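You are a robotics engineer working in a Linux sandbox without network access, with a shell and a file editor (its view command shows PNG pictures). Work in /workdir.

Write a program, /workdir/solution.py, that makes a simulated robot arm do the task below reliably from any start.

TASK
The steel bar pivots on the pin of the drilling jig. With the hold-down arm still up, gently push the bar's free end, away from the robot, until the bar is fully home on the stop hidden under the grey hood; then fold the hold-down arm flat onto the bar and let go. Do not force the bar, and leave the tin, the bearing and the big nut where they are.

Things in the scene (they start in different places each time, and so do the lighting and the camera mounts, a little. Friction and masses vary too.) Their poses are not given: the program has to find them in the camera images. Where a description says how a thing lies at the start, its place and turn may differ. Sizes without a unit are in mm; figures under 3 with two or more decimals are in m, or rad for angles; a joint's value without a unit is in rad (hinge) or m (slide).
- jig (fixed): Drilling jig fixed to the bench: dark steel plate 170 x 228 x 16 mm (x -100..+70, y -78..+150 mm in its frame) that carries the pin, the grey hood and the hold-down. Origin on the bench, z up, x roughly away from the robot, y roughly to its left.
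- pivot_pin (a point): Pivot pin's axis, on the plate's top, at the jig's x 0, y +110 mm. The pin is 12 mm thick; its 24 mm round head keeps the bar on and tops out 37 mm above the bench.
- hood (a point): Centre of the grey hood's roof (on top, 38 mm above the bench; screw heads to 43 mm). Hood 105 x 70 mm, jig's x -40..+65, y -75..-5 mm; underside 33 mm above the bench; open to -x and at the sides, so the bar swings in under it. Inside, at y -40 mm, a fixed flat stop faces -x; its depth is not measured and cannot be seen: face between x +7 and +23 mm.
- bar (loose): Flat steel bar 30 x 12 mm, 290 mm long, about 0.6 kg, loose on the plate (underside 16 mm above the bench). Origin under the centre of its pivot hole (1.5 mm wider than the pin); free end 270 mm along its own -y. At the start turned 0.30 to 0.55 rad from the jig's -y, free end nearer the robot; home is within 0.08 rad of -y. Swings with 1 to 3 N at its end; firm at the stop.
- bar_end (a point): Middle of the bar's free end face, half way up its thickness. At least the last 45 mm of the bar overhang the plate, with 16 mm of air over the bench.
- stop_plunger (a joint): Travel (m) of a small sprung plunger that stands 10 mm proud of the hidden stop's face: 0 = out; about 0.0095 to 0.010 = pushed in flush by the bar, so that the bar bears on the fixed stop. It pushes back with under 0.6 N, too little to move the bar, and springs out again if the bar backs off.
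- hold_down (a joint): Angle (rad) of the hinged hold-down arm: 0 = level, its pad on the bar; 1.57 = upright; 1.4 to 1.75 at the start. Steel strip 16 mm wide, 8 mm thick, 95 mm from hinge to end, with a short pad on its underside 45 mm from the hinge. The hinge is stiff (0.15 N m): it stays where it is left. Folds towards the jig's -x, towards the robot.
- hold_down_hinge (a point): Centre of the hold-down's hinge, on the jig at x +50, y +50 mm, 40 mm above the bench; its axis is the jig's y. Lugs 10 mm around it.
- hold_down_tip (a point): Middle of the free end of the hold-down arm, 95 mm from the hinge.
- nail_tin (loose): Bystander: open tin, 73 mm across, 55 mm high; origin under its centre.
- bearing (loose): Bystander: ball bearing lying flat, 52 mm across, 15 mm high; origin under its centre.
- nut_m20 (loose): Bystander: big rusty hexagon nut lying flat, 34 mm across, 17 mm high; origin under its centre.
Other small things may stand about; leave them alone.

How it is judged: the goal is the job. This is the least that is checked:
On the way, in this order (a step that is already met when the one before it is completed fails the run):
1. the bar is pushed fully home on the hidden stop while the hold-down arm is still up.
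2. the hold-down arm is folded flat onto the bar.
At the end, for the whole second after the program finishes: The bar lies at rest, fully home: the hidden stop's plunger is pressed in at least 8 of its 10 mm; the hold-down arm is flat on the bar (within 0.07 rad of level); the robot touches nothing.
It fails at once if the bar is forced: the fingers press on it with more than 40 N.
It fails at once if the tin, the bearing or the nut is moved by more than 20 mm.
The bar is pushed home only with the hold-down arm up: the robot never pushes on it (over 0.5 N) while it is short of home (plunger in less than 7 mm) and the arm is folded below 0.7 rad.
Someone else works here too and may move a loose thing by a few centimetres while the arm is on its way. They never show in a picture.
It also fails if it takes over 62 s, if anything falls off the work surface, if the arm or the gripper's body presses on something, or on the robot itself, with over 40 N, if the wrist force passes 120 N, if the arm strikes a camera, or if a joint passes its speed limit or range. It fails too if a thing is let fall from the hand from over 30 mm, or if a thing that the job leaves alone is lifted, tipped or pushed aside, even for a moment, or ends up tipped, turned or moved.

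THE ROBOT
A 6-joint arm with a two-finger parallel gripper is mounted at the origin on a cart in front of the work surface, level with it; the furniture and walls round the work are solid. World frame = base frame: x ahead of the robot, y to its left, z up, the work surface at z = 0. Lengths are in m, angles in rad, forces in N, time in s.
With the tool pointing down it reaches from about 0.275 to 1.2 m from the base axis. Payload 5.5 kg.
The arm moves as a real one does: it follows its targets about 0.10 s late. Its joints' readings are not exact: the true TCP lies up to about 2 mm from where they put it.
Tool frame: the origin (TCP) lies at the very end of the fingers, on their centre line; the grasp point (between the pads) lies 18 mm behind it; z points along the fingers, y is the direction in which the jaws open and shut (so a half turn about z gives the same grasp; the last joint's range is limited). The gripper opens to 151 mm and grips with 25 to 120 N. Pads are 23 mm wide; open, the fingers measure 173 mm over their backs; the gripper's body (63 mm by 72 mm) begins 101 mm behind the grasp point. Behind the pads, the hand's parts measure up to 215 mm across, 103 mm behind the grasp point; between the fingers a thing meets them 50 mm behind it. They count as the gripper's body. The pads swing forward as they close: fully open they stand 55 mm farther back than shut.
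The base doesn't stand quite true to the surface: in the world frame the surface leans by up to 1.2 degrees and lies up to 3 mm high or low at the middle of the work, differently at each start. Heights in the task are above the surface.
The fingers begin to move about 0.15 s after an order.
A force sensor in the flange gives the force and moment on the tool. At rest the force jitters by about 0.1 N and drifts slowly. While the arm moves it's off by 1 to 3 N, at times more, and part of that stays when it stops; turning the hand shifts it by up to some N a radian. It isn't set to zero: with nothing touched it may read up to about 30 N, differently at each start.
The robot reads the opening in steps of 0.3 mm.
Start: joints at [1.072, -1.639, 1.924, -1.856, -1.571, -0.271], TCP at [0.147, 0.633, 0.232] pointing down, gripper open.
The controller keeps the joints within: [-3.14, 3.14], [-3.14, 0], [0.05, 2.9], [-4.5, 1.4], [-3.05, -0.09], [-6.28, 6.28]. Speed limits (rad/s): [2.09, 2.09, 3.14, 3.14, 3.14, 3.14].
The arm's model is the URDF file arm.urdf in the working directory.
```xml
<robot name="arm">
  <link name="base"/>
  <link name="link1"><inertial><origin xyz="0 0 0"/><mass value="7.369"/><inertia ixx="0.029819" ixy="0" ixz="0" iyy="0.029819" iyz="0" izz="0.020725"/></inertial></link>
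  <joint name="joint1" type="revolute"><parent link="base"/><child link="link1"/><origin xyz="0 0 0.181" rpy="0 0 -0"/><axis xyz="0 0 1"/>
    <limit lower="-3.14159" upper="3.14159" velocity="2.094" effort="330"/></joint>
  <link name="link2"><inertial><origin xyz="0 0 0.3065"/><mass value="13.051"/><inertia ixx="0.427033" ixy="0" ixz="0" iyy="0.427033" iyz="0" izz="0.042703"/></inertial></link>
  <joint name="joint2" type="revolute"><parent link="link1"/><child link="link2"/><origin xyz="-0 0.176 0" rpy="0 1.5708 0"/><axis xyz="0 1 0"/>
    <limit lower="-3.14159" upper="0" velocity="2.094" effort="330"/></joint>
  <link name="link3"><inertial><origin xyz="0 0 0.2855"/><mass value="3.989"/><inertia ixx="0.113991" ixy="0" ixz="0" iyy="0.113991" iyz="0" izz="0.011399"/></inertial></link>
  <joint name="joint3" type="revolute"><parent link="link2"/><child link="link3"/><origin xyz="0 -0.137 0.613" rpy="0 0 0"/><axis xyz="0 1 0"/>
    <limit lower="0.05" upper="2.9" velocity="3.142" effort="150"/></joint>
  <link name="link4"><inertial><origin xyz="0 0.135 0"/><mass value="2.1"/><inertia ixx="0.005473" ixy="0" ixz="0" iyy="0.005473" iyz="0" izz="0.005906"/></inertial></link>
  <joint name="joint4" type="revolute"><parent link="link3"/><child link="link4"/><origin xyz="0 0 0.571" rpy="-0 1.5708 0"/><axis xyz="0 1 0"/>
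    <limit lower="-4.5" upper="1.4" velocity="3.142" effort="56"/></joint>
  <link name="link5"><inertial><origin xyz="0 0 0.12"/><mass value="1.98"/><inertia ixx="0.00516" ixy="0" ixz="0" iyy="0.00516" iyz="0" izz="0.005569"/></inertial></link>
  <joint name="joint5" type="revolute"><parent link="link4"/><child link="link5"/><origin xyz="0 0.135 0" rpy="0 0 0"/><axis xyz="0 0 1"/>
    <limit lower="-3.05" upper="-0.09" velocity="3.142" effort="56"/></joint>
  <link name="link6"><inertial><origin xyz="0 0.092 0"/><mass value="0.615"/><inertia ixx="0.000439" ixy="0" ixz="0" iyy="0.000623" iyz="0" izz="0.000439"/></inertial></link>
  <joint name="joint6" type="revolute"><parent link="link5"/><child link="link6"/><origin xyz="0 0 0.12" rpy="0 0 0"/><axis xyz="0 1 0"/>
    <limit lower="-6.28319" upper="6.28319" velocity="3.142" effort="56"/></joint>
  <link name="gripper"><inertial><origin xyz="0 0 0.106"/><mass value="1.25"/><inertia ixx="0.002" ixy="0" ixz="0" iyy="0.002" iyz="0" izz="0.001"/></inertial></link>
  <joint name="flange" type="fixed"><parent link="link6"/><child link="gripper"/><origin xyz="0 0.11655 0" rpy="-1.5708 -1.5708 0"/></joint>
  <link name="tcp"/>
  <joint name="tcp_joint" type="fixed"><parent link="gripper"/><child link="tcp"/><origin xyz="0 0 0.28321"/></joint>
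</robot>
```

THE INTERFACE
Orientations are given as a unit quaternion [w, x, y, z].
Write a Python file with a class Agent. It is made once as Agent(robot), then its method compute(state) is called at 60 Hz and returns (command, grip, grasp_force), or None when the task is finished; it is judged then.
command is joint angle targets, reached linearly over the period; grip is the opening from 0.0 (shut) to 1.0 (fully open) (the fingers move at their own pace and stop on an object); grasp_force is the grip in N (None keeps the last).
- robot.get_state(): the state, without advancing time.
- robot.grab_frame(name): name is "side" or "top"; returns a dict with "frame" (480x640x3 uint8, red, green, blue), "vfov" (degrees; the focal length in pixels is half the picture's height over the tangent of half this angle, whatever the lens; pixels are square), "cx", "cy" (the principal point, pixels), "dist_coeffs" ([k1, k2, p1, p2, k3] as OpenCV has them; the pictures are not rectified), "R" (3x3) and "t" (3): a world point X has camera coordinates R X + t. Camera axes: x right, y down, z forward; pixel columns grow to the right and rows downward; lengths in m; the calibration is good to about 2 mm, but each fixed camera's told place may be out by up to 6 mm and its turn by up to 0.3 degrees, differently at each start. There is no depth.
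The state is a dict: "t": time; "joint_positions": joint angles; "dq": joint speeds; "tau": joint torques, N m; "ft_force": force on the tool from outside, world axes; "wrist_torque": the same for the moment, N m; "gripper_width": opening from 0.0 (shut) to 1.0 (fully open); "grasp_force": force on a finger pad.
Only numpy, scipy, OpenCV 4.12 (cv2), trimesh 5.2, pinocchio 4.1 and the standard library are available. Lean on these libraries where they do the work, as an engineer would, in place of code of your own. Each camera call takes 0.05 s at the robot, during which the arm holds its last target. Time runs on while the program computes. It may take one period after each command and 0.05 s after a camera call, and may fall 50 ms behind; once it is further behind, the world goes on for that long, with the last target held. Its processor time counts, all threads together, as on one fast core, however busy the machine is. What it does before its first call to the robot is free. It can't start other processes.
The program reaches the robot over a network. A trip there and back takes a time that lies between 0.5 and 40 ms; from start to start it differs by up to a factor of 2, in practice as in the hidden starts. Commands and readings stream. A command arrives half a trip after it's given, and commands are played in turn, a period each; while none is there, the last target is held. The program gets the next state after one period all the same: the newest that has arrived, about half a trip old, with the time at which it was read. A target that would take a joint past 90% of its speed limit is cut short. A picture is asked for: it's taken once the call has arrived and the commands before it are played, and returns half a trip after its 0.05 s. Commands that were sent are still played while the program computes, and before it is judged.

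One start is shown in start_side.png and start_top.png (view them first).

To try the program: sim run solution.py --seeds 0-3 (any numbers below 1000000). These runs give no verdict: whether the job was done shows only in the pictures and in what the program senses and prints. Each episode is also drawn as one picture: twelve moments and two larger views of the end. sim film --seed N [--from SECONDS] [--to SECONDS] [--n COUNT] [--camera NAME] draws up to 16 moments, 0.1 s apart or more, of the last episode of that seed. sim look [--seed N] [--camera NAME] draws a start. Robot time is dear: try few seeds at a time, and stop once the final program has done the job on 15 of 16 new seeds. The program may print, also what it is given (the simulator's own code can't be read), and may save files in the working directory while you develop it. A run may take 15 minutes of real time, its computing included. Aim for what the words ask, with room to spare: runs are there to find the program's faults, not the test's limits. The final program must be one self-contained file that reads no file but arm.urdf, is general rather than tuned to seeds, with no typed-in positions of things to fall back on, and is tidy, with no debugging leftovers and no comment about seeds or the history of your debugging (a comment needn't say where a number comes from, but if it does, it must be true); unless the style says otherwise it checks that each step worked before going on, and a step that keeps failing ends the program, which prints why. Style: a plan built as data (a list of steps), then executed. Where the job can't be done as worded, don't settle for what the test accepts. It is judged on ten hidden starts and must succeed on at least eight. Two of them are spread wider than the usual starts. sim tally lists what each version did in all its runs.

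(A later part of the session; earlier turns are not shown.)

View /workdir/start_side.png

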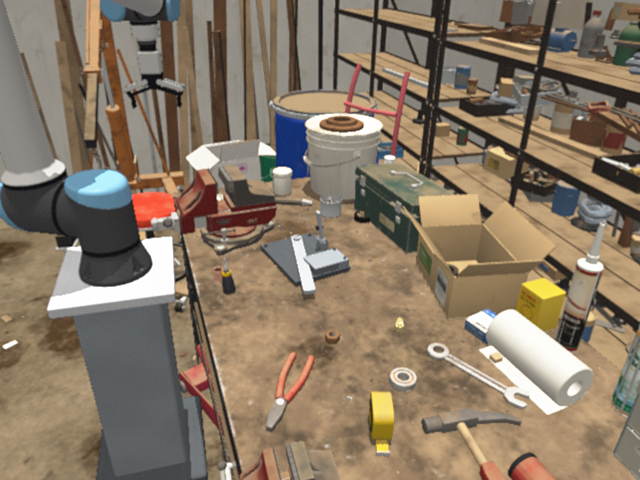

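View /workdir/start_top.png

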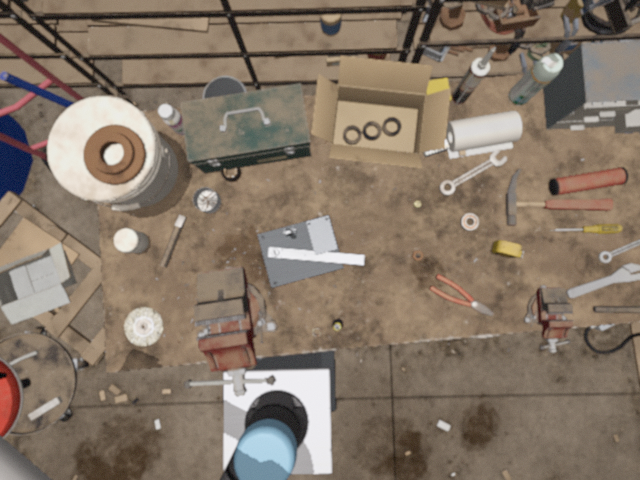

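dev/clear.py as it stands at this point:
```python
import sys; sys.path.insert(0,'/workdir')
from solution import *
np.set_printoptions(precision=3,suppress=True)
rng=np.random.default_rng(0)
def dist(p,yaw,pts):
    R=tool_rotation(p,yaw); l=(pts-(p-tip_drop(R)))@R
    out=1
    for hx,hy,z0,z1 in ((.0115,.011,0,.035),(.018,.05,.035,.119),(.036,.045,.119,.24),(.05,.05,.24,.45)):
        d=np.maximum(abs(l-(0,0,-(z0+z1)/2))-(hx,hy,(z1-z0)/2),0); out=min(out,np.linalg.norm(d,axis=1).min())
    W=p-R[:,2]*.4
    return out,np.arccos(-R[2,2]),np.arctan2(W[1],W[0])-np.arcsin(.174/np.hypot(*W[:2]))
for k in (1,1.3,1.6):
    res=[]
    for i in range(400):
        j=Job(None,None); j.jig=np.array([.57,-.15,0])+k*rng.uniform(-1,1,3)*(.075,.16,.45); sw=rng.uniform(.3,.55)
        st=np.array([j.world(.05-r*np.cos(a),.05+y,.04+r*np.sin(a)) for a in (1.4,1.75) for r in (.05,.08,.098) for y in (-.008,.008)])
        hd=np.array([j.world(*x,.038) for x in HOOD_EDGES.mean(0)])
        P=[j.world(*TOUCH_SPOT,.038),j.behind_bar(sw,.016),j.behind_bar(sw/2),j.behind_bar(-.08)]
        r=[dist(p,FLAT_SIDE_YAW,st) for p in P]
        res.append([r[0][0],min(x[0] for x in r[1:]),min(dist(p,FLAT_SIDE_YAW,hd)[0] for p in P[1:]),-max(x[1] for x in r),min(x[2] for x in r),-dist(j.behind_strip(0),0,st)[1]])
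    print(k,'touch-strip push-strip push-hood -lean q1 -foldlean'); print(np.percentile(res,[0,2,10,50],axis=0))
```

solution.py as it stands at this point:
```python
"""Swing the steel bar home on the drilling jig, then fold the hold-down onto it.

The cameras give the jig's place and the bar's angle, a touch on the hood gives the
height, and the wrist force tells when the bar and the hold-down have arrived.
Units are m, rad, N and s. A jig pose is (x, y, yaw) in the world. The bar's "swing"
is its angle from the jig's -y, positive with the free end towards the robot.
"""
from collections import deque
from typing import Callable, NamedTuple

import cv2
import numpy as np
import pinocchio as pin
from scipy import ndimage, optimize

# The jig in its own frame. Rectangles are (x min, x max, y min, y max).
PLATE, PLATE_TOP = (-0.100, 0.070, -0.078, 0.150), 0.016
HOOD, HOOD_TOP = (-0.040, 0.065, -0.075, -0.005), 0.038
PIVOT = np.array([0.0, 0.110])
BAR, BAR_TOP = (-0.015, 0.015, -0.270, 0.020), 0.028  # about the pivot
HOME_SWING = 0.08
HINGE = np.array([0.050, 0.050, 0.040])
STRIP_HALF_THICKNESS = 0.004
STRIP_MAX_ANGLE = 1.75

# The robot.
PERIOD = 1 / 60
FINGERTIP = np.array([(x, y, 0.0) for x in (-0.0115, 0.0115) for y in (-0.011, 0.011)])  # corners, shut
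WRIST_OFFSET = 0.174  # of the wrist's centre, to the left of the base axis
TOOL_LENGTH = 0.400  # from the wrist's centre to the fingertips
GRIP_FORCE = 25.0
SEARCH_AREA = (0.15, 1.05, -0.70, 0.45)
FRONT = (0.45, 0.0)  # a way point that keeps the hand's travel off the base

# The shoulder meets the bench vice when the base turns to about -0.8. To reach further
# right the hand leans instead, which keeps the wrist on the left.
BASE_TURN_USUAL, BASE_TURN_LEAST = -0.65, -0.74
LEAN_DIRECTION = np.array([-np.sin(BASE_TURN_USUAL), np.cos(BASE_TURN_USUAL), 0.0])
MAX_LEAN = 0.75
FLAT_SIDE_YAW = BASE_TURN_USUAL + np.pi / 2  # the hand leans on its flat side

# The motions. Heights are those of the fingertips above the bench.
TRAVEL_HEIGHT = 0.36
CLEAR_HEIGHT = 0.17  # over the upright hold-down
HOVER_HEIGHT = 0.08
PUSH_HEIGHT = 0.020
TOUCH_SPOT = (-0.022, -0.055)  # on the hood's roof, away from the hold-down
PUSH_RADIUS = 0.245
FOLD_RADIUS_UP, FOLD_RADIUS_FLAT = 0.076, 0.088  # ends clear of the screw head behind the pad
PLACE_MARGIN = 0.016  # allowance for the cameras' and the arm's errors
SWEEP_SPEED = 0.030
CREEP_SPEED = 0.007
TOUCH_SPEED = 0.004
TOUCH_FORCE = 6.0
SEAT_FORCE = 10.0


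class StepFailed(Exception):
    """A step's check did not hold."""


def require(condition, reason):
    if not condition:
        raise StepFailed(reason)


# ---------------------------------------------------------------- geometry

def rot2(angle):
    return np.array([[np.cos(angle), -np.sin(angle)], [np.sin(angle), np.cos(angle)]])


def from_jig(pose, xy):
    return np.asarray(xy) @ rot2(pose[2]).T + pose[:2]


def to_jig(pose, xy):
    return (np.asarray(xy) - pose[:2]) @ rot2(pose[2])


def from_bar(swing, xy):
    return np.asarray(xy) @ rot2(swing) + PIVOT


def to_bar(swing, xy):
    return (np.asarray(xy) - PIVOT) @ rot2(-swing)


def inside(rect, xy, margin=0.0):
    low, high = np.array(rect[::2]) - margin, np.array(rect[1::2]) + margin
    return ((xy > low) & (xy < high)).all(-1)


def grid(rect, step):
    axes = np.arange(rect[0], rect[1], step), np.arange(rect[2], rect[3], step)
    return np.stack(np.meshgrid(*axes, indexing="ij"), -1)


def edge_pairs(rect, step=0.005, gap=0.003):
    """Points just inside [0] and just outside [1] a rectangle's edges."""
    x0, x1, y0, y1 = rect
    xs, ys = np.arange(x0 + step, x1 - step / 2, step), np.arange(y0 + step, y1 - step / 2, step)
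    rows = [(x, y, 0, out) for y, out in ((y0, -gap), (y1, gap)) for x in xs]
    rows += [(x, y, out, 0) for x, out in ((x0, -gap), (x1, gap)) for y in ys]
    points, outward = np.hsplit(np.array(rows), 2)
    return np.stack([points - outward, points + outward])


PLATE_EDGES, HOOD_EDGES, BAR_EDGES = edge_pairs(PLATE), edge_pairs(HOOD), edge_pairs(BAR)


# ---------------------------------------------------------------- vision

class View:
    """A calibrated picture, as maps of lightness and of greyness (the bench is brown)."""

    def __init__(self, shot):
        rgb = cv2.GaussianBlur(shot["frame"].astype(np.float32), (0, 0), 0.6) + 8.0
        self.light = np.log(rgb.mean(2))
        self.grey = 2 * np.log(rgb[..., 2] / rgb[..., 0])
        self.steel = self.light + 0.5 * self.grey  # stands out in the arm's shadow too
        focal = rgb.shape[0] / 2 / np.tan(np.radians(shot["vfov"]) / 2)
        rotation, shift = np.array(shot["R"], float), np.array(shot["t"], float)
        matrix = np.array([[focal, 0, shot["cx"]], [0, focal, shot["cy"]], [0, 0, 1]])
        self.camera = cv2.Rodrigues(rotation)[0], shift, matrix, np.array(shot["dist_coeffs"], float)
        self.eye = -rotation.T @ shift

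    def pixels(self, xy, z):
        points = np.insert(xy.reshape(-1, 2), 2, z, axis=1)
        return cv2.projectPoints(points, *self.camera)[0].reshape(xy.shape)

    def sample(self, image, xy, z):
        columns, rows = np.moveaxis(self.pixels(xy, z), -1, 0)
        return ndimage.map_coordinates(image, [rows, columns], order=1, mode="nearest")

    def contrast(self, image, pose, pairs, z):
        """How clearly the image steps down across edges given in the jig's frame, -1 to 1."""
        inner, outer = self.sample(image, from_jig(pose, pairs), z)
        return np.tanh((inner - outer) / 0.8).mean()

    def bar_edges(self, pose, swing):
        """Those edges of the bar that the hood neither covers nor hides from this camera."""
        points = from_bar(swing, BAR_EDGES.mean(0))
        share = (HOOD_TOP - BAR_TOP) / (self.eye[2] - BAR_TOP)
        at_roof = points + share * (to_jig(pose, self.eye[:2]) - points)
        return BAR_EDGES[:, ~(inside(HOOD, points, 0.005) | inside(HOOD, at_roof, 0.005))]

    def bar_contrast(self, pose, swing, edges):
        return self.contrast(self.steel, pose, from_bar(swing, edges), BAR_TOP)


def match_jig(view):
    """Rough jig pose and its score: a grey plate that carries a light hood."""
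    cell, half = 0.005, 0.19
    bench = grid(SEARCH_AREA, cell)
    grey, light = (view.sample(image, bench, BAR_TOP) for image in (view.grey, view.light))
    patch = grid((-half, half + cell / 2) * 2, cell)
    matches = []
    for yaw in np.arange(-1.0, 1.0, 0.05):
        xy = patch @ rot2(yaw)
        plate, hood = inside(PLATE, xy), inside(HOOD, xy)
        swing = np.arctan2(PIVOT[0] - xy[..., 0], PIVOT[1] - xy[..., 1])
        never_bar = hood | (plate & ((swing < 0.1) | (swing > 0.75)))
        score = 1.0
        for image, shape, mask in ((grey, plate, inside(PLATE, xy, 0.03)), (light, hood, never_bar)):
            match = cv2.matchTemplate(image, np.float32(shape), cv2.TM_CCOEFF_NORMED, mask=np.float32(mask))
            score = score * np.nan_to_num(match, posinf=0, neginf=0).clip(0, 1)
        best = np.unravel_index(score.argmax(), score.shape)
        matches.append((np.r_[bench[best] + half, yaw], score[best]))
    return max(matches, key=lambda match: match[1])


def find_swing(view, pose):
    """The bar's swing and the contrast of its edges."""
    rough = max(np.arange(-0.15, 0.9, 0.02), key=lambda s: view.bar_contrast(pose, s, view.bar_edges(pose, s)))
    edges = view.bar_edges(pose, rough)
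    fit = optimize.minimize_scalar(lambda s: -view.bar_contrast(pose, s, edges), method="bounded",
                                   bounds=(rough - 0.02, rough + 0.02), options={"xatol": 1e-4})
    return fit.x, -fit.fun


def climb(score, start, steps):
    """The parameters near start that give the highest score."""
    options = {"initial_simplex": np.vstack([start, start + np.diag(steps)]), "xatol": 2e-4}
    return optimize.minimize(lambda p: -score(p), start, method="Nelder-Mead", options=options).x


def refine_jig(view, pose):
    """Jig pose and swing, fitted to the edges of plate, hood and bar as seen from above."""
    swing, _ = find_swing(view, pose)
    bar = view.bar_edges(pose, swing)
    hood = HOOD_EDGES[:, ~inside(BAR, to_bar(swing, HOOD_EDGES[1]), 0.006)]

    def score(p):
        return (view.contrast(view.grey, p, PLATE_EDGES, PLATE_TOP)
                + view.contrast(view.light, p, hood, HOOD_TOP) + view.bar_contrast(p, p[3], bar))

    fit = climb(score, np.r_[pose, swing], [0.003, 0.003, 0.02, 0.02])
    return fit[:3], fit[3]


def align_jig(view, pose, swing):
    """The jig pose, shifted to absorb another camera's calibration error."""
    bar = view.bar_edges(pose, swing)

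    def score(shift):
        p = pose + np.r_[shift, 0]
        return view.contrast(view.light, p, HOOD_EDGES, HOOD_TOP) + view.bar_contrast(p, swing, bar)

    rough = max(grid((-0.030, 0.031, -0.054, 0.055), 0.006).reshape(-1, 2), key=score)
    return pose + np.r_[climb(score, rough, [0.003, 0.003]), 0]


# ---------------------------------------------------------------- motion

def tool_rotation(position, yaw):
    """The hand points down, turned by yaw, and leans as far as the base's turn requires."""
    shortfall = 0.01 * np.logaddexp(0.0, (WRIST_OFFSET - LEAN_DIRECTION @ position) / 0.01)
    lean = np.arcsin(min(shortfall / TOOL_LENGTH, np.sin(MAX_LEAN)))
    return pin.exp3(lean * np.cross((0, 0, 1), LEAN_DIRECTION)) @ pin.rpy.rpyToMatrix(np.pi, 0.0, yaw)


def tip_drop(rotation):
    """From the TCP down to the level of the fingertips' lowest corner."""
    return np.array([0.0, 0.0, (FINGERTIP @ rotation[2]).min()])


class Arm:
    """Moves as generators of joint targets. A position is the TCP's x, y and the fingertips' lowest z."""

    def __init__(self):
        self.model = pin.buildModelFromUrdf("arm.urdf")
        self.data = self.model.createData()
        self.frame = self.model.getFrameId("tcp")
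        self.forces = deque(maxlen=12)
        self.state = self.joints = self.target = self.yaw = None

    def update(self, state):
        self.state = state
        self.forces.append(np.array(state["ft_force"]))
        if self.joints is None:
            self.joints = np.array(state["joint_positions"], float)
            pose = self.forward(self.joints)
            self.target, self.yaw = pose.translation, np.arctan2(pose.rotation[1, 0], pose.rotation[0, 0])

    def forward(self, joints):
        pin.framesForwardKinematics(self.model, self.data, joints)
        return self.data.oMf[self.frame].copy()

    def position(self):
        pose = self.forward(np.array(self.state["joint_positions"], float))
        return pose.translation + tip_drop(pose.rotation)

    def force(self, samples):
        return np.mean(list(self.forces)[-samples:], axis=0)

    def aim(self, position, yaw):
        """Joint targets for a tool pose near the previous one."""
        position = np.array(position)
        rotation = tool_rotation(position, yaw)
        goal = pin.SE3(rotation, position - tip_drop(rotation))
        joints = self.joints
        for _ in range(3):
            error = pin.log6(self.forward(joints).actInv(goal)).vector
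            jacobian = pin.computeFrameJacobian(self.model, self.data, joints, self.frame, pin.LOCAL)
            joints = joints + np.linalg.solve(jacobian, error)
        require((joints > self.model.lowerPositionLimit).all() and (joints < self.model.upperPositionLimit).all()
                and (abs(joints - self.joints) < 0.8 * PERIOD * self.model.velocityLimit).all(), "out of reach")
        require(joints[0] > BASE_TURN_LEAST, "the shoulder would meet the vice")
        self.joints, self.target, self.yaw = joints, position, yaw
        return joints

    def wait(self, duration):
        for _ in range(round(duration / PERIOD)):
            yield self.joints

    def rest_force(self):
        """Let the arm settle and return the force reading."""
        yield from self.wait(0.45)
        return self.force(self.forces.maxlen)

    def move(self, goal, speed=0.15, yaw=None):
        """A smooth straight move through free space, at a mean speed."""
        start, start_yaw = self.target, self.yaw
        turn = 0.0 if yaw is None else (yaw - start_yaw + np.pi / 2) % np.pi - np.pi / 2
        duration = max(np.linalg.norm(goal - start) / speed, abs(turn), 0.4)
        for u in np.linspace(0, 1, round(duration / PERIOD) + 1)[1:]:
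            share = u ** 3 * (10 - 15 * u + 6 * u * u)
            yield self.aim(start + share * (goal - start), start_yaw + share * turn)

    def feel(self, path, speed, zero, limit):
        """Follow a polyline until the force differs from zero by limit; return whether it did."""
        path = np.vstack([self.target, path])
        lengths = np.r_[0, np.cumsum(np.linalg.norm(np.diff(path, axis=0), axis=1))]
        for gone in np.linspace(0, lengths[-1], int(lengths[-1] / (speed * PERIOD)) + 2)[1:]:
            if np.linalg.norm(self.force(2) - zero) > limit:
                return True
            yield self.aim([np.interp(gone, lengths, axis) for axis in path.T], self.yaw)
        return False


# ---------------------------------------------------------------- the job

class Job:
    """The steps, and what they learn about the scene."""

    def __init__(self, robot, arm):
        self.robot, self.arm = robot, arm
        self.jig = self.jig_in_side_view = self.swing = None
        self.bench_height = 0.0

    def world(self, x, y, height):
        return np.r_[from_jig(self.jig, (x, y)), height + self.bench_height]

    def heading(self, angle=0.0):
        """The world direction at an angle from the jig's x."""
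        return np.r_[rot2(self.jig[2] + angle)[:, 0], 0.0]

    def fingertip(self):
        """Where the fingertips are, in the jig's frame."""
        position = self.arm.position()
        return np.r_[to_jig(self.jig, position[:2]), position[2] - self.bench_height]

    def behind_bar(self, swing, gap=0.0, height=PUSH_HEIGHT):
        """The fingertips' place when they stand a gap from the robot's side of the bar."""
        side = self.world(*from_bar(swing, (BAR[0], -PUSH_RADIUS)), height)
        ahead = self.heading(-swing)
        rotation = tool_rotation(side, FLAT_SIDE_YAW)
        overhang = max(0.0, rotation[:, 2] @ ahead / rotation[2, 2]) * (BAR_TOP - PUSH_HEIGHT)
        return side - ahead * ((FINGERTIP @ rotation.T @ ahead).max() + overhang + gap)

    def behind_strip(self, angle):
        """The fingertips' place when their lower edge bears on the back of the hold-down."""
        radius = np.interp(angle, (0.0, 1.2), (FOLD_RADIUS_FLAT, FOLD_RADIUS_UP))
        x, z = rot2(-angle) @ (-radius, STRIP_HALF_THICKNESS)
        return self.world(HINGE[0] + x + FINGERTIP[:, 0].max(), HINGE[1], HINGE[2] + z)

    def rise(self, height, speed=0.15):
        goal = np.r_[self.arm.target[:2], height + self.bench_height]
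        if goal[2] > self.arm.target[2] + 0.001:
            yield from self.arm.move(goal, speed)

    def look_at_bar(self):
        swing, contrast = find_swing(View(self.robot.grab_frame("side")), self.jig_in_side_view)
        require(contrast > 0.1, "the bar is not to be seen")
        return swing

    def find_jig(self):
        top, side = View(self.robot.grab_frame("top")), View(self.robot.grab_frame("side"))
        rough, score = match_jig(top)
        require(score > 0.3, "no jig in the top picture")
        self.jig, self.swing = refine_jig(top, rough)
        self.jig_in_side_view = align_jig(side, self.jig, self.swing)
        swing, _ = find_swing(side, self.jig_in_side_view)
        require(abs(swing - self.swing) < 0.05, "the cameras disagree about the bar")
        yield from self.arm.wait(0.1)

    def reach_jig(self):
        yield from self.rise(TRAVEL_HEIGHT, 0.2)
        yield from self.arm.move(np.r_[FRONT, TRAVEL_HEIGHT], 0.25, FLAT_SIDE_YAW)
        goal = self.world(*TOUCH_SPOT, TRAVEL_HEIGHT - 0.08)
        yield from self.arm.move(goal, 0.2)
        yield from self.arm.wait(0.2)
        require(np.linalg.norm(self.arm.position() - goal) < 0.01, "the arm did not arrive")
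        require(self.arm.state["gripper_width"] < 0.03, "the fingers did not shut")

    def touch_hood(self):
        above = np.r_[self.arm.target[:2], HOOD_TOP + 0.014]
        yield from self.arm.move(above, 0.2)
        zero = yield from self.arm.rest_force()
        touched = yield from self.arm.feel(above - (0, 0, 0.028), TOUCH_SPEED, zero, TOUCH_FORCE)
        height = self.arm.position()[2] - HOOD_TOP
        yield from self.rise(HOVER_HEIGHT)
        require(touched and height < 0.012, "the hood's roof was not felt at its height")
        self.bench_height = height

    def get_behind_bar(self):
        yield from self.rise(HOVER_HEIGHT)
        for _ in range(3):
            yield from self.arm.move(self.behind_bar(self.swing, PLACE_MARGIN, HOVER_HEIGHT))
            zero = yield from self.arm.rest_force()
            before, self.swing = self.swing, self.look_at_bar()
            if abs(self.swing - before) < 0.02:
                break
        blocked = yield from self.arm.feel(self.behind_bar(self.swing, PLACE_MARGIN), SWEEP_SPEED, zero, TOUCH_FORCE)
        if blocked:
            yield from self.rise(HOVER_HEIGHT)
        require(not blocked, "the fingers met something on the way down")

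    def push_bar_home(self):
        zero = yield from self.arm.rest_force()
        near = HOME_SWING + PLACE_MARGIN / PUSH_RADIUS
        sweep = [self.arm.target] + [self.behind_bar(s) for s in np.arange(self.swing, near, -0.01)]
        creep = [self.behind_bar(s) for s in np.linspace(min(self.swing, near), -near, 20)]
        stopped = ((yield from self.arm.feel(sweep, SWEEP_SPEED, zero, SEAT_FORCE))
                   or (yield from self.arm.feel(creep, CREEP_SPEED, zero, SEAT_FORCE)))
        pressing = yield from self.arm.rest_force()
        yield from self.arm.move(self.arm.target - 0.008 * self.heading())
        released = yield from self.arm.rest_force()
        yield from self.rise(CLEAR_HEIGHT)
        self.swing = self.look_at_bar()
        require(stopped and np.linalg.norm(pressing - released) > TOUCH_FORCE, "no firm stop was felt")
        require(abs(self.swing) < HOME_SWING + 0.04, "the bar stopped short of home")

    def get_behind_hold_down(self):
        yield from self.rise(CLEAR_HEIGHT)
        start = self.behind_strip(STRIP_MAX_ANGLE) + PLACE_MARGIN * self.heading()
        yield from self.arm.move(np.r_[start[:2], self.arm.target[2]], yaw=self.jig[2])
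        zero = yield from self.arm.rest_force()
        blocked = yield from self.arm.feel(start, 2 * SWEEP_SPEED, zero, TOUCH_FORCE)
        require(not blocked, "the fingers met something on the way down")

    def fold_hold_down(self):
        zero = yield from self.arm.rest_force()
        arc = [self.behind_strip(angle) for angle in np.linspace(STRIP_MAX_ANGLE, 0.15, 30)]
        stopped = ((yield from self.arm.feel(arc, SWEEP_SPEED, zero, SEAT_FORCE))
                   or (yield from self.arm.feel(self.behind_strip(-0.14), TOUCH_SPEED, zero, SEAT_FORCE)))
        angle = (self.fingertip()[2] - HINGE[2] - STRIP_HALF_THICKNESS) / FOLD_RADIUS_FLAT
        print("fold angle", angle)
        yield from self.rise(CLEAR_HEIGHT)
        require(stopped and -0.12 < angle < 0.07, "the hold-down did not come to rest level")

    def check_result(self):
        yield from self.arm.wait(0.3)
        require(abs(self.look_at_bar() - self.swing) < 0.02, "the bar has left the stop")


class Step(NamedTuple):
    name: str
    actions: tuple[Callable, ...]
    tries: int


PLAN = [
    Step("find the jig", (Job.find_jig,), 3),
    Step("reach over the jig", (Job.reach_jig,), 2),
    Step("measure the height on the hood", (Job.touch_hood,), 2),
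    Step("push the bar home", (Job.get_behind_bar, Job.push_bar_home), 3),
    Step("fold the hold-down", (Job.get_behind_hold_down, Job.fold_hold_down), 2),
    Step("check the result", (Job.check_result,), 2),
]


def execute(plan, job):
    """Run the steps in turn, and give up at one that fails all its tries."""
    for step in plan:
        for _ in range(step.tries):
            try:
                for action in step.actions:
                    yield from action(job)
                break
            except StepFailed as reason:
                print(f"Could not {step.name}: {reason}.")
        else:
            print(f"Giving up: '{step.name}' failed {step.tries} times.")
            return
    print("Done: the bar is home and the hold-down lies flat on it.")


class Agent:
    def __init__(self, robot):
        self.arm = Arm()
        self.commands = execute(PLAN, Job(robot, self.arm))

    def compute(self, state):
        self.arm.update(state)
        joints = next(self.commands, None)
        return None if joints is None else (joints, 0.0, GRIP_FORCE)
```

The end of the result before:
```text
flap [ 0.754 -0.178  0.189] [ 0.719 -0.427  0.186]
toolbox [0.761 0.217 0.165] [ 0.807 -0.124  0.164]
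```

```bash
cd /workdir; mkdir -p dev/looks; time (for s in $(seq 100 179); do p=$(sim look --seed $s --camera top | awk '/picture/{print $2}'); mv $p dev/looks/$s.png || break; done); ls dev/looks | wc -l
cat > dev/survey.py <<'E'
import sys; sys.path.insert(0,'/workdir')
from solution import *
import pickle,glob
np.set_printoptions(precision=3,suppress=True)
ref=pickle.load(open('dev/data/c02_94398.pkl','rb'))['top'][0]
sift=cv2.SIFT_create(contrastThreshold=.02); m=np.zeros((480,640),np.uint8); m[150:350,100:620]=1
k0,d0=sift.detectAndCompute(ref['frame'],m); out=[]
for f in sorted(glob.glob('dev/looks/*.png')):
    im=cv2.imread(f)[...,::-1].copy(); k,d=sift.detectAndCompute(im,None)
    ms=[a for a,b in cv2.BFMatcher().knnMatch(d0,d,2) if a.distance<.75*b.distance]
    H,_=cv2.findHomography(np.float32([k[a.trainIdx].pt for a in ms]),np.float32([k0[a.queryIdx].pt for a in ms]),cv2.RANSAC,2)
    v=View(dict(ref,frame=cv2.warpPerspective(im,H,(640,480),flags=cv2.INTER_CUBIC,borderMode=cv2.BORDER_REPLICATE)))
    p,sc=match_jig(v); p,sw=refine_jig(v,p); out.append([int(f[-7:-4]),*p,sw,sc,find_swing(v,p)[1]])
out=np.array(out); np.save('dev/survey.npy',out); print(out[np.argsort(out[:,1])])
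E
python3 dev/survey.py
```

```text
80
[[164.      0.485  -0.194  -0.09    0.342   0.693   0.464]
 [103.      0.49   -0.18    0.047   0.367   0.724   0.416]
 [165.      0.513  -0.164  -0.204   0.303   0.644   0.417]
 [115.      0.515  -0.196  -0.063   0.506   0.684   0.41 ]
 [156.      0.518  -0.27   -0.393   0.448   0.681   0.438]
 [147.      0.519  -0.168  -0.306   0.519   0.706   0.464]
 [177.      0.524  -0.232   0.125   0.443   0.646   0.396]
 [166.      0.529  -0.129   0.393   0.313   0.734   0.414]
 [137.      0.529  -0.286  -0.08    0.353   0.676   0.482]
 [133.      0.532  -0.082   0.546   0.386   0.694   0.431]
 [129.      0.532  -0.233   0.024   0.315   0.758   0.474]
 [153.      0.534  -0.186   0.157   0.493   0.677   0.422]
 [138.      0.538  -0.158  -0.11    0.485   0.687   0.417]
 [139.      0.538  -0.206  -0.405   0.522   0.66    0.416]
 [178.      0.539  -0.304   0.165   0.326   0.691   0.459]
 [130.      0.539  -0.13   -0.03    0.356   0.701   0.406]
 [167.      0.542  -0.15    0.077   0.424   0.675   0.433]
 [141.      0.543  -0.153  -0.111   0.448   0.641   0.555]
 [120.      0.545  -0.267  -0.158   0.434   0.708   0.419]
 [119.      0.549  -0.18   -0.094   0.33    0.519   0.428]
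 [149.      0.549  -0.103   0.066   0.518   0.697   0.407]
 [113.      0.552  -0.312  -0.119   0.4     0.664   0.387]
 [106.      0.554  -0.255   0.358   0.538   0.754   0.485]
 [173.      0.556  -0.14    0.26    0.33    0.693   0.412]
 [175.      0.558  -0.245  -0.123   0.359   0.696   0.431]
 [160.      0.561  -0.162   0.409   0.51    0.718   0.407]
 [148.      0.565  -0.157   0.38    0.3     0.629   0.444]
 [144.      0.569  -0.3     0.06    0.425   0.606   0.422]
 [100.      0.57   -0.111  -0.419   0.483   0.691   0.404]
 [179.      0.57   -0.171   0.082   0.553   0.694   0.395]
 [172.      0.572  -0.09    0.272   0.453   0.668   0.463]
 [140.      0.574  -0.185   0.233   0.38    0.671   0.476]
 [152.      0.575  -0.31   -0.036   0.396   0.731   0.48 ]
 [176.      0.576  -0.297   0.256   0.392   0.705   0.478]
 [143.      0.576  -0.086   0.349   0.366   0.711   0.397]
 [117.      0.582  -0.166  -0.246   0.472   0.67    0.419]
 [108.      0.583  -0.056   0.028   0.417   0.578   0.413]
 [171.      0.586  -0.026  -0.057   0.355   0.647   0.488]
 [132.      0.587  -0.125   0.151   0.314   0.74    0.467]
 [111.      0.59   -0.124   0.02    0.372   0.696   0.456]
 [169.      0.592  -0.188   0.384   0.475   0.72    0.467]
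 [131.      0.594  -0.196   0.03    0.38    0.694   0.485]
 [128.      0.596  -0.047   0.421   0.466   0.705   0.41 ]
 [122.      0.596  -0.25   -0.179   0.396   0.697   0.377]
 [135.      0.598  -0.11    0.451   0.511   0.586   0.392]
 [102.      0.599  -0.118   0.401   0.463   0.692   0.46 ]
 [118.      0.602  -0.201  -0.403   0.354   0.745   0.399]
 [114.      0.603  -0.318   0.006   0.552   0.645   0.398]
 [142.      0.603  -0.173   0.021   0.356   0.669   0.444]
 [104.      0.603  -0.168   0.02    0.42    0.735   0.395]
 [146.      0.605  -0.295  -0.261   0.467   0.686   0.471]
 [162.      0.606  -0.245   0.062   0.359   0.684   0.452]
 [174.      0.608  -0.132   0.317   0.328   0.637   0.406]
 [127.      0.608  -0.268  -0.141   0.512   0.639   0.397]
 [136.      0.61   -0.194   0.134   0.519   0.633   0.396]
 [150.      0.61   -0.037  -0.099   0.403   0.739   0.44 ]
 [163.      0.612  -0.204   0.049   0.331   0.632   0.491]
 [112.      0.614  -0.05    0.042   0.354   0.671   0.435]
 [110.      0.616  -0.192   0.058   0.486   0.67    0.458]
 [155.      0.616  -0.146  -0.159   0.359   0.714   0.441]
 [126.      0.617  -0.149   0.364   0.53    0.596   0.435]
 [170.      0.617  -0.105   0.538   0.33    0.68    0.439]
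 [109.      0.618  -0.124  -0.206   0.423   0.685   0.454]
 [145.      0.618  -0.112   0.371   0.447   0.678   0.456]
 [159.      0.619  -0.259  -0.294   0.538   0.603   0.395]
 [154.      0.62   -0.084   0.315   0.312   0.63    0.421]
 [105.      0.625  -0.03    0.245   0.369   0.694   0.396]
 [161.      0.629  -0.204  -0.048   0.388   0.695   0.433]
 [101.      0.629  -0.17    0.438   0.384   0.747   0.455]
 [121.      0.631  -0.114   0.213   0.384   0.658   0.345]
 [124.      0.632  -0.127   0.469   0.518   0.662   0.411]
 [157.      0.633  -0.17   -0.057   0.539   0.585   0.426]
 [168.      0.636  -0.223  -0.045   0.354   0.581   0.466]
 [107.      0.641  -0.252   0.002   0.499   0.676   0.462]
 [134.      0.65   -0.081  -0.007   0.462   0.73    0.457]
 [158.      0.65   -0.004   0.464   0.53    0.654   0.368]
 [125.      0.654  -0.052   0.361   0.371   0.653   0.452]
 [123.      0.655  -0.119   0.427   0.491   0.696   0.496]
 [151.      0.663  -0.063   0.435   0.32    0.382   0.404]
 [116.      0.667  -0.078   0.591   0.511   0.623   0.419]]

real	11m36.600s
user	0m5.816s
sys	0m2.606s
```

```bash
cd /workdir; cat > dev/t8.py <<'E'
import sys; sys.path.insert(0,'/workdir')
from solution import *
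import pickle,glob
np.set_printoptions(precision=2,suppress=True,linewidth=200)
def tip(a): return HINGE+0.095*np.array([-np.cos(a),0,np.sin(a)])
def sc(v,pose,a):
    t=tip(a); c,l,r=v.sample(v.steel,from_jig(pose,t[:2]+np.array([(0,0),(-.009,0),(.009,0)])),t[2]); return c-max(l,r)
A=np.arange(1.3,1.86,.02); ims=[]
for f in sorted(glob.glob('dev/data/c*.pkl')):
    d=pickle.load(open(f,'rb')); v=View(d['top'][0]); p,_=match_jig(v); p,sw=refine_jig(v,p); s=View(d['side'][0]); ps=align_jig(s,p,sw)
    a=np.array([sc(v,p,x) for x in A]); b=np.array([sc(s,ps,x) for x in A]); best=A[(a+b).argmax()]
    print(f,'top %.2f %.2f side %.2f %.2f both %.2f %.2f'%(A[a.argmax()],a.max(),A[b.argmax()],b.max(),best,(a+b).max()))
    r=[]
    for vv,pp,n in ((v,p,'top'),(s,ps,'side')):
        u=vv.pixels(from_jig(pp,tip(best)[None,:2]),tip(best)[2])[0]; c=u.astype(int)-15
        im=cv2.resize(d[n][0]['frame'][c[1]:c[1]+30,c[0]:c[0]+30,::-1],None,fx=8,fy=8,interpolation=cv2.INTER_CUBIC); cv2.circle(im,tuple(((u-c+.5)*8).astype(int)),3,(0,0,255),-1); r.append(im)
    ims.append(np.hstack(r))
top=np.vstack([np.hstack(ims[i:i+4]) for i in range(0,12,4)])
cv2.imwrite('dev/top.png',np.vstack([top,np.hstack([cv2.imread(f'dev/looks/{k}.png') for k in (151,119,107)])]))
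E
python3 dev/t8.py
```

View /workdir/dev/top.png

```text
dev/data/c00_10618.pkl top 1.52 0.55 side 1.52 0.23 both 1.52 0.78
dev/data/c01_40957.pkl top 1.68 0.39 side 1.70 0.84 both 1.70 1.21
dev/data/c02_94398.pkl top 1.54 0.41 side 1.52 0.91 both 1.52 1.26
dev/data/c03_94502.pkl top 1.56 0.59 side 1.54 0.78 both 1.56 1.32
dev/data/c04_81241.pkl top 1.56 0.66 side 1.56 1.20 both 1.56 1.86
dev/data/c05_74414.pkl top 1.56 0.66 side 1.56 0.89 both 1.56 1.56
dev/data/c06_74213.pkl top 1.44 0.40 side 1.42 0.91 both 1.42 1.31
dev/data/c07_29601.pkl top 1.48 0.47 side 1.50 0.94 both 1.48 1.40
dev/data/c08_19502.pkl top 1.48 0.68 side 1.48 1.02 both 1.48 1.69
dev/data/c09_35906.pkl top 1.42 0.40 side 1.42 0.70 both 1.42 1.11
dev/data/c10_17668.pkl top 1.60 0.50 side 1.64 0.90 both 1.62 1.35
dev/data/c11_86558.pkl top 1.62 0.60 side 1.62 0.36 both 1.62 0.96
```

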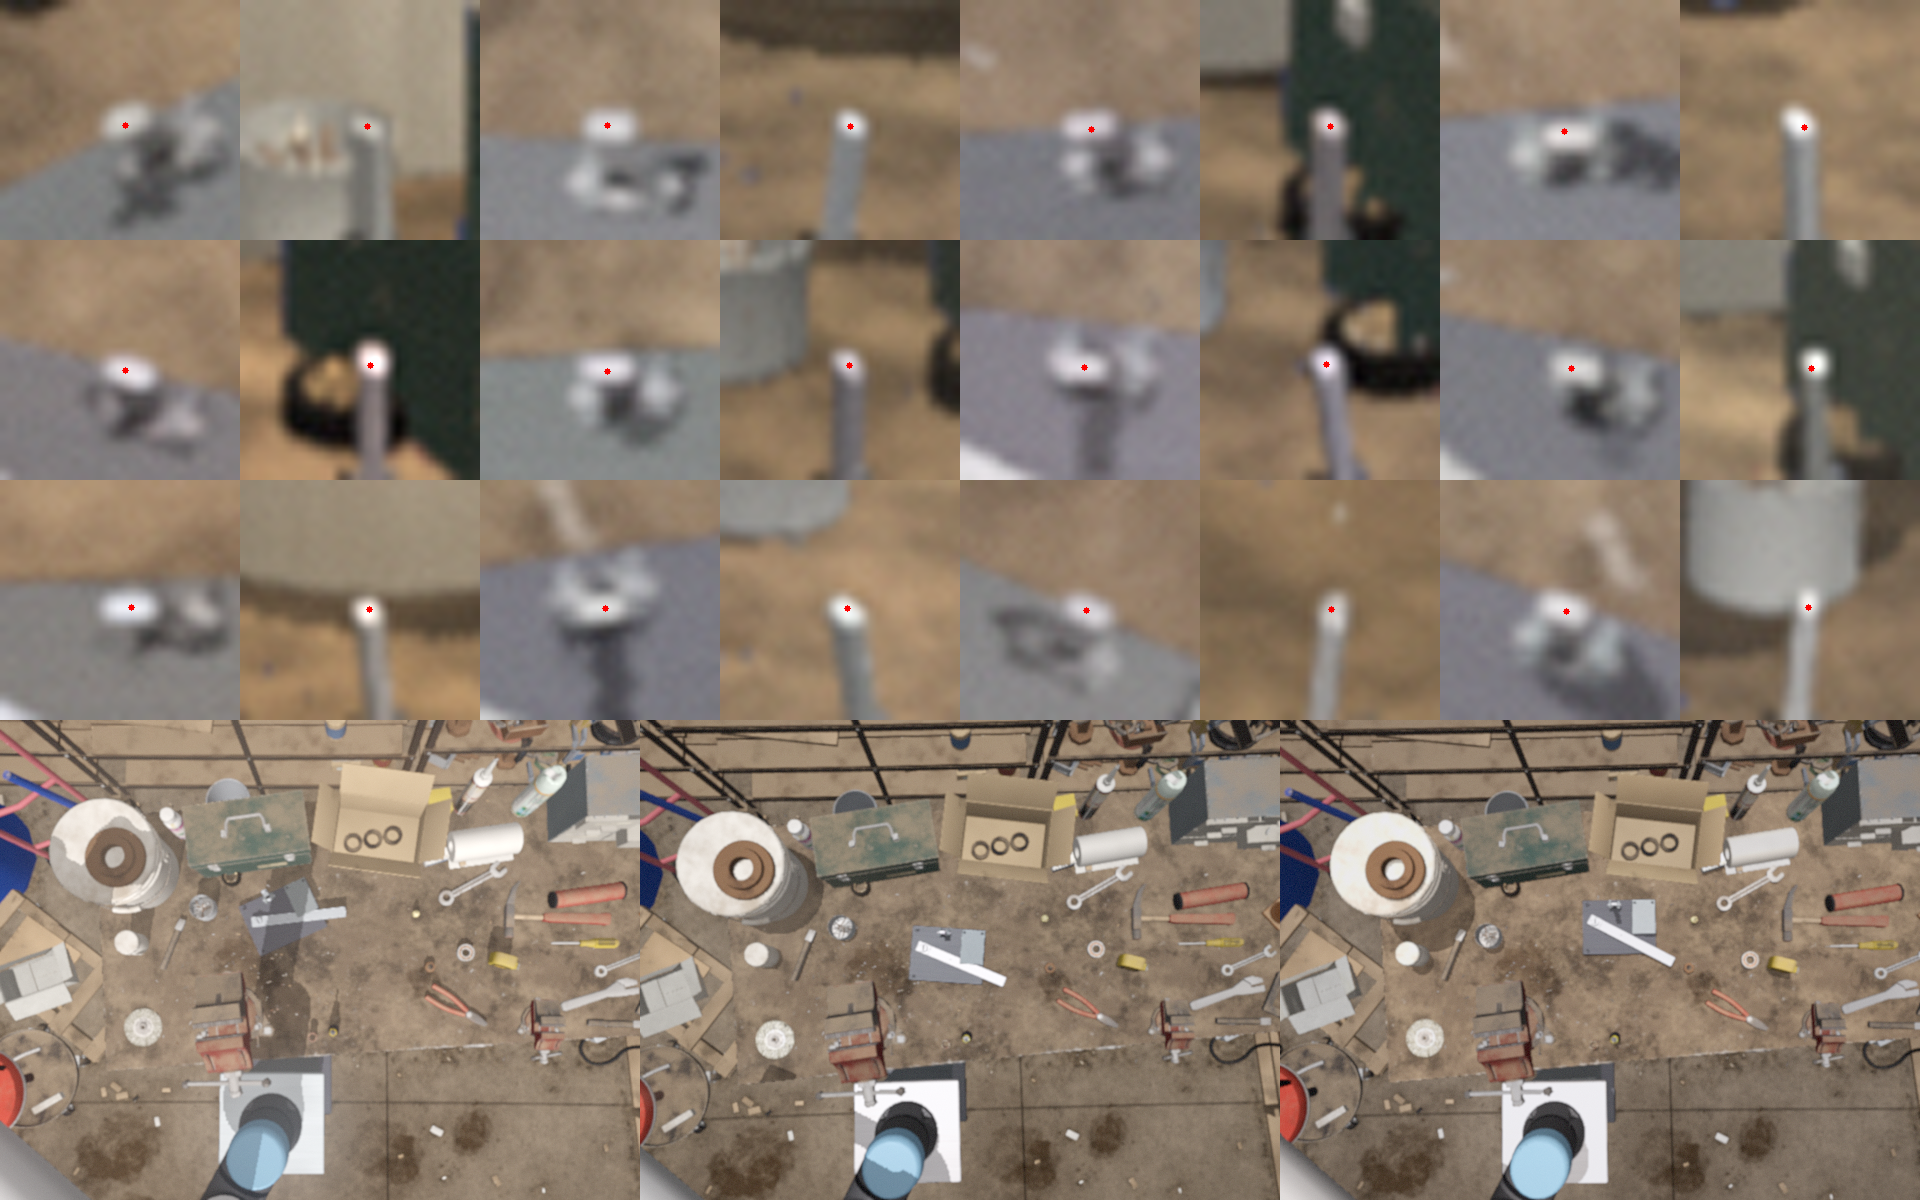

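```bash
cd /workdir; python3 - <<'E'
s=open('solution.py').read()
def rep(a,b):
    global s
    assert s.count(a)==1,a
    s=s.replace(a,b)
def between(a,b,new):
    global s
    i=s.index(a); j=s.index(b,i); s=s[:i]+new+s[j:]
rep('''STRIP_HALF_THICKNESS = 0.004
STRIP_MAX_ANGLE = 1.75
''','''STRIP_LENGTH, STRIP_HALF_THICKNESS = 0.095, 0.004  # the hold-down arm
''')
between("# The shoulder meets","# The motions.",'''# The shoulder meets the bench vice when the base turns to about -0.8. To reach further
# right the hand leans instead, which keeps the wrist on the left.
BASE_TURN_USUAL, BASE_TURN_LEAST = -0.65, -0.74
ARM_LEFT = np.array([-np.sin(BASE_TURN_USUAL), np.cos(BASE_TURN_USUAL)])
FLAT_SIDE_YAW = BASE_TURN_USUAL + np.pi / 2  # turns the hand's flat side to that lean
# Tall things line the back of the bench, so beyond this x the hand leans towards the robot.
UPRIGHT_REACH = 0.64
MAX_LEAN, MAX_LEAN_BACK = 0.75, 0.50

''')
rep("CLEAR_HEIGHT = 0.17 ","CLEAR_HEIGHT = 0.155 ")
rep("PUSH_HEIGHT = 0.020\n","PUSH_HEIGHT = 0.021  # on the bar's side, but over the nut and the bearing\n")
rep("TRAVEL_HEIGHT = 0.36\n","TRAVEL_HEIGHT = 0.36\nARRIVAL_HEIGHT = 0.24\n")
rep("TRAVEL_HEIGHT - 0.08","ARRIVAL_HEIGHT")
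rep("SEAT_FORCE = 10.0\n","SEAT_FORCE = 8.0  # on top of the force that it takes to move the thing\nJAM_FORCE = 14.0\n")
between("        score = 1.0\n","        best = np","""        score = 1.0
        for image, shape, mask, floor in ((grey, plate, inside(PLATE, xy, 0.03), 0.0), (light, hood, never_bar, 0.4)):
            match = cv2.matchTemplate(image, np.float32(shape), cv2.TM_CCOEFF_NORMED, mask=np.float32(mask))
            score = score * (floor + (1 - floor) * np.nan_to_num(match, posinf=0, neginf=0).clip(0, 1))
""")
rep('''# ---------------------------------------------------------------- motion
''','''def find_hold_down(*sightings):
    """The raised hold-down's angle, from its bright end face, given (view, jig pose) pairs."""
    def score(angle):
        x, y, z = HINGE + STRIP_LENGTH * np.array([-np.cos(angle), 0.0, np.sin(angle)])
        spots = [(x, y), (x - 0.009, y), (x + 0.009, y)]
        samples = [view.sample(view.steel, from_jig(pose, spots), z) for view, pose in sightings]
        return sum(tip - max(beside) for tip, *beside in samples)

    return max(np.arange(1.3, 1.86, 0.02), key=score)


# ---------------------------------------------------------------- motion
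''')
between("def tool_rotation","def tip_drop",'''def ramp(length):
    """max(length, 0) with a rounded corner."""
    return 0.01 * np.logaddexp(0.0, length / 0.01)


def tool_rotation(position, yaw):
    """The hand points down, turned by yaw, and leans as far as the furniture requires."""
    shortfall = WRIST_OFFSET - ARM_LEFT @ position[:2]
    most_ahead = max(2 * (UPRIGHT_REACH - position[0]), -TOOL_LENGTH * np.sin(MAX_LEAN_BACK))
    ahead = most_ahead - ramp(most_ahead - ARM_LEFT[0] * ramp(shortfall))
    left = ramp((shortfall - ARM_LEFT[0] * ahead) / ARM_LEFT[1])
    shift = np.hypot(ahead, left)
    lean = np.arcsin(min(shift / TOOL_LENGTH, np.sin(MAX_LEAN)))
    return pin.exp3(lean * np.array([-left, ahead, 0.0]) / shift) @ pin.rpy.rpyToMatrix(np.pi, 0.0, yaw)


def finger_reach(position, yaw, direction, overlap):
    """How far the lowest stretch (overlap) of the fingers stands out from the TCP in a level direction."""
    rotation = tool_rotation(position, yaw)
    overhang = max(0.0, rotation[:, 2] @ direction / rotation[2, 2]) * overlap
    return (FINGERTIP @ rotation.T @ direction).max() + overhang


''')
rep('''        duration = max(np.linalg.norm(goal - start) / speed, abs(turn), 0.4)
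''','''        twist = pin.log3(tool_rotation(start, start_yaw).T @ tool_rotation(goal, start_yaw + turn))
        duration = max(np.linalg.norm(goal - start) / speed, np.linalg.norm(twist) / TURN_SPEED, 0.4)
''')
rep("SWEEP_SPEED = 0.030\n","TURN_SPEED = 0.6\nSWEEP_SPEED = 0.030\n")
rep('''        rotation = tool_rotation(side, FLAT_SIDE_YAW)
        overhang = max(0.0, rotation[:, 2] @ ahead / rotation[2, 2]) * (BAR_TOP - PUSH_HEIGHT)
        return side - ahead * ((FINGERTIP @ rotation.T @ ahead).max() + overhang + gap)
''','''        return side - ahead * (finger_reach(side, FLAT_SIDE_YAW, ahead, BAR_TOP - PUSH_HEIGHT) + gap)
''')
rep('''    def rise(self''','''    def fold_start(self):
        """The fingertips' place when they stand just clear behind the raised hold-down."""
        x, _ = rot2(-self.hold_down) @ (-STRIP_LENGTH, STRIP_HALF_THICKNESS)
        back = np.r_[from_jig(self.jig, (HINGE[0] + x, HINGE[1])), self.behind_strip(self.hold_down)[2]]
        clear = back + PLACE_MARGIN * self.heading()
        return clear + self.heading() * finger_reach(clear, self.jig[2], -self.heading(), STRIP_LENGTH - FOLD_RADIUS_UP)

    def rise(self''')
rep("self.jig_in_side_view = self.swing = None","self.jig_in_side_view = self.swing = self.hold_down = None")
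rep('''"the cameras disagree about the bar")
''','''"the cameras disagree about the bar")
        self.hold_down = find_hold_down((top, self.jig), (side, self.jig_in_side_view))
''')
rep('''        stopped = ((yield from self.arm.feel(sweep, SWEEP_SPEED, zero, SEAT_FORCE))
                   or (yield from self.arm.feel(creep, CREEP_SPEED, zero, SEAT_FORCE)))
''','''        stopped = yield from self.arm.press(sweep, creep, CREEP_SPEED)
''')
rep('''    def push_bar_home(self):
        zero = yield from self.arm.rest_force()
''','''    def push_bar_home(self):
''')
rep('''        return False

''','''        return False

    def press(self, sweep, creep, creep_speed):
        """Drive a thing along sweep, then slowly along creep; return whether it came to a stop."""
        zero = yield from self.rest_force()
        if (yield from self.feel(sweep, SWEEP_SPEED, zero, JAM_FORCE)):
            return True
        zero = yield from self.rest_force()
        return (yield from self.feel(creep, creep_speed, zero, SEAT_FORCE))

''')
rep("        start = self.behind_strip(STRIP_MAX_ANGLE) + PLACE_MARGIN * self.heading()\n","        start = self.fold_start()\n")
between("    def fold_hold_down","        angle = (",'''    def fold_hold_down(self):
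        arc = [self.behind_strip(angle) for angle in np.linspace(self.hold_down, 0.15, 30)]
        stopped = yield from self.arm.press(arc, self.behind_strip(-0.14), TOUCH_SPEED)
''')
rep("PLACE_MARGIN = 0.016","PLACE_MARGIN = 0.015")
open('solution.py','w').write(s)
E
cat > dev/clear.py <<'E'
import sys; sys.path.insert(0,'/workdir')
from solution import *
np.set_printoptions(precision=3,suppress=True,linewidth=150)
def dist(p,yaw,pts):
    R=tool_rotation(p,yaw); l=(pts-(p-tip_drop(R)))@R
    out=1
    for hx,hy,z0,z1 in ((.012,.012,0,.025),(.012,.025,.025,.045),(.024,.045,.045,.119),(.036,.045,.119,.24),(.05,.05,.24,.45)):
        d=np.maximum(abs(l-(0,0,-(z0+z1)/2))-(hx,hy,(z1-z0)/2),0); out=min(out,np.linalg.norm(d,axis=1).min())
    W=p-R[:,2]*.4
    return out,np.arccos(-R[2,2]),np.arctan2(W[1],W[0])-np.arcsin(.174/np.hypot(*W[:2]))
line=lambda a,b,n=40: np.linspace(a,b,n)
fur=np.vstack([line((.754+.05*u,-.178,.189-.07*u),(.719+.05*u,-.427,.187-.07*u)) for u in (0,.25,.5,.75,1)]+[line((.761,.217,z),(.807,-.124,z)) for z in (.165,.14,.12)])
S=np.load('dev/survey.npy'); rng=np.random.default_rng(0)
for k in (1,1.35):
    res=[]
    for row in S:
        j=Job(None,None); c=np.array([.58,-.16,.05]); j.jig=c+k*(row[1:4]-c); sw=row[4]; j.hold_down=a=rng.uniform(1.4,1.75)
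        st=np.array([j.world(.05-r*np.cos(a),.05+y,.04+r*np.sin(a)) for r in (.05,.08,.098) for y in (-.008,.008)])
        hd=np.array([j.world(*x,.038) for x in HOOD_EDGES.mean(0)])
        P=[j.world(*TOUCH_SPOT,.038),j.behind_bar(sw,.016),j.behind_bar(sw/2),j.behind_bar(-.08)]
        r=[dist(p,FLAT_SIDE_YAW,st) for p in P]; f=j.fold_start()
        F=[dist(p,j.jig[2],fur) for p in (f,np.r_[f[:2],CLEAR_HEIGHT],j.behind_strip(0))]
        res.append([r[0][0],min(x[0] for x in r[1:]),min(dist(p,FLAT_SIDE_YAW,hd)[0] for p in P[1:]),min(dist(p,FLAT_SIDE_YAW,fur)[0] for p in P+[np.r_[P[3][:2],CLEAR_HEIGHT]]),min(x[0] for x in F),dist(f,j.jig[2],st)[0],-max(x[1] for x in r),min(x[2] for x in r+F),-F[0][1],-F[2][1]])
    print(k,'touch-strip push-strip push-hood push-furn fold-furn fold-strip -lean q1 -foldlean0 -foldlean1'); print(np.percentile(res,[0,3,10,50],axis=0)); print(S[np.argmin(res,0),0])
E
python3 dev/clear.py; python3 dev/survey.py > dev/s.txt; python3 -c "
import numpy as np; s=np.load('dev/survey.npy'); print(s.min(0),s.max(0))"
```

```text
1 touch-strip push-strip push-hood push-furn fold-furn fold-strip -lean q1 -foldlean0 -foldlean1
[[ 0.034  0.057  0.015  0.009  0.012  0.012 -0.684 -0.65  -0.501 -0.187]
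 [ 0.045  0.069  0.016  0.026  0.03   0.013 -0.63  -0.65  -0.472 -0.132]
 [ 0.054  0.082  0.018  0.035  0.042  0.015 -0.568 -0.65  -0.377 -0.086]
 [ 0.076  0.121  0.026  0.068  0.085  0.017 -0.319 -0.65  -0.128 -0.   ]]
[113. 113. 113. 116. 107. 134. 178. 178. 107. 178.]
1.35 touch-strip push-strip push-hood push-furn fold-furn fold-strip -lean q1 -foldlean0 -foldlean1
[[ 0.021  0.034  0.009  0.     0.     0.012 -0.75  -0.696 -0.568 -0.319]
 [ 0.03   0.036  0.011  0.009  0.005  0.012 -0.75  -0.66  -0.502 -0.242]
 [ 0.041  0.059  0.012  0.024  0.014  0.013 -0.693 -0.65  -0.5   -0.181]
 [ 0.071  0.119  0.025  0.062  0.084  0.017 -0.35  -0.65  -0.145 -0.   ]]
[137. 137. 113. 123. 107. 146. 178. 178. 146. 178.]
[100.           0.48494612  -0.31800225  -0.41898125   0.30040406
   0.59417289   0.34521893] [ 1.79000000e+02  6.67167177e-01 -3.77812451e-03  5.90505275e-01
  5.52778317e-01  8.30961347e-01  5.55418193e-01]
```

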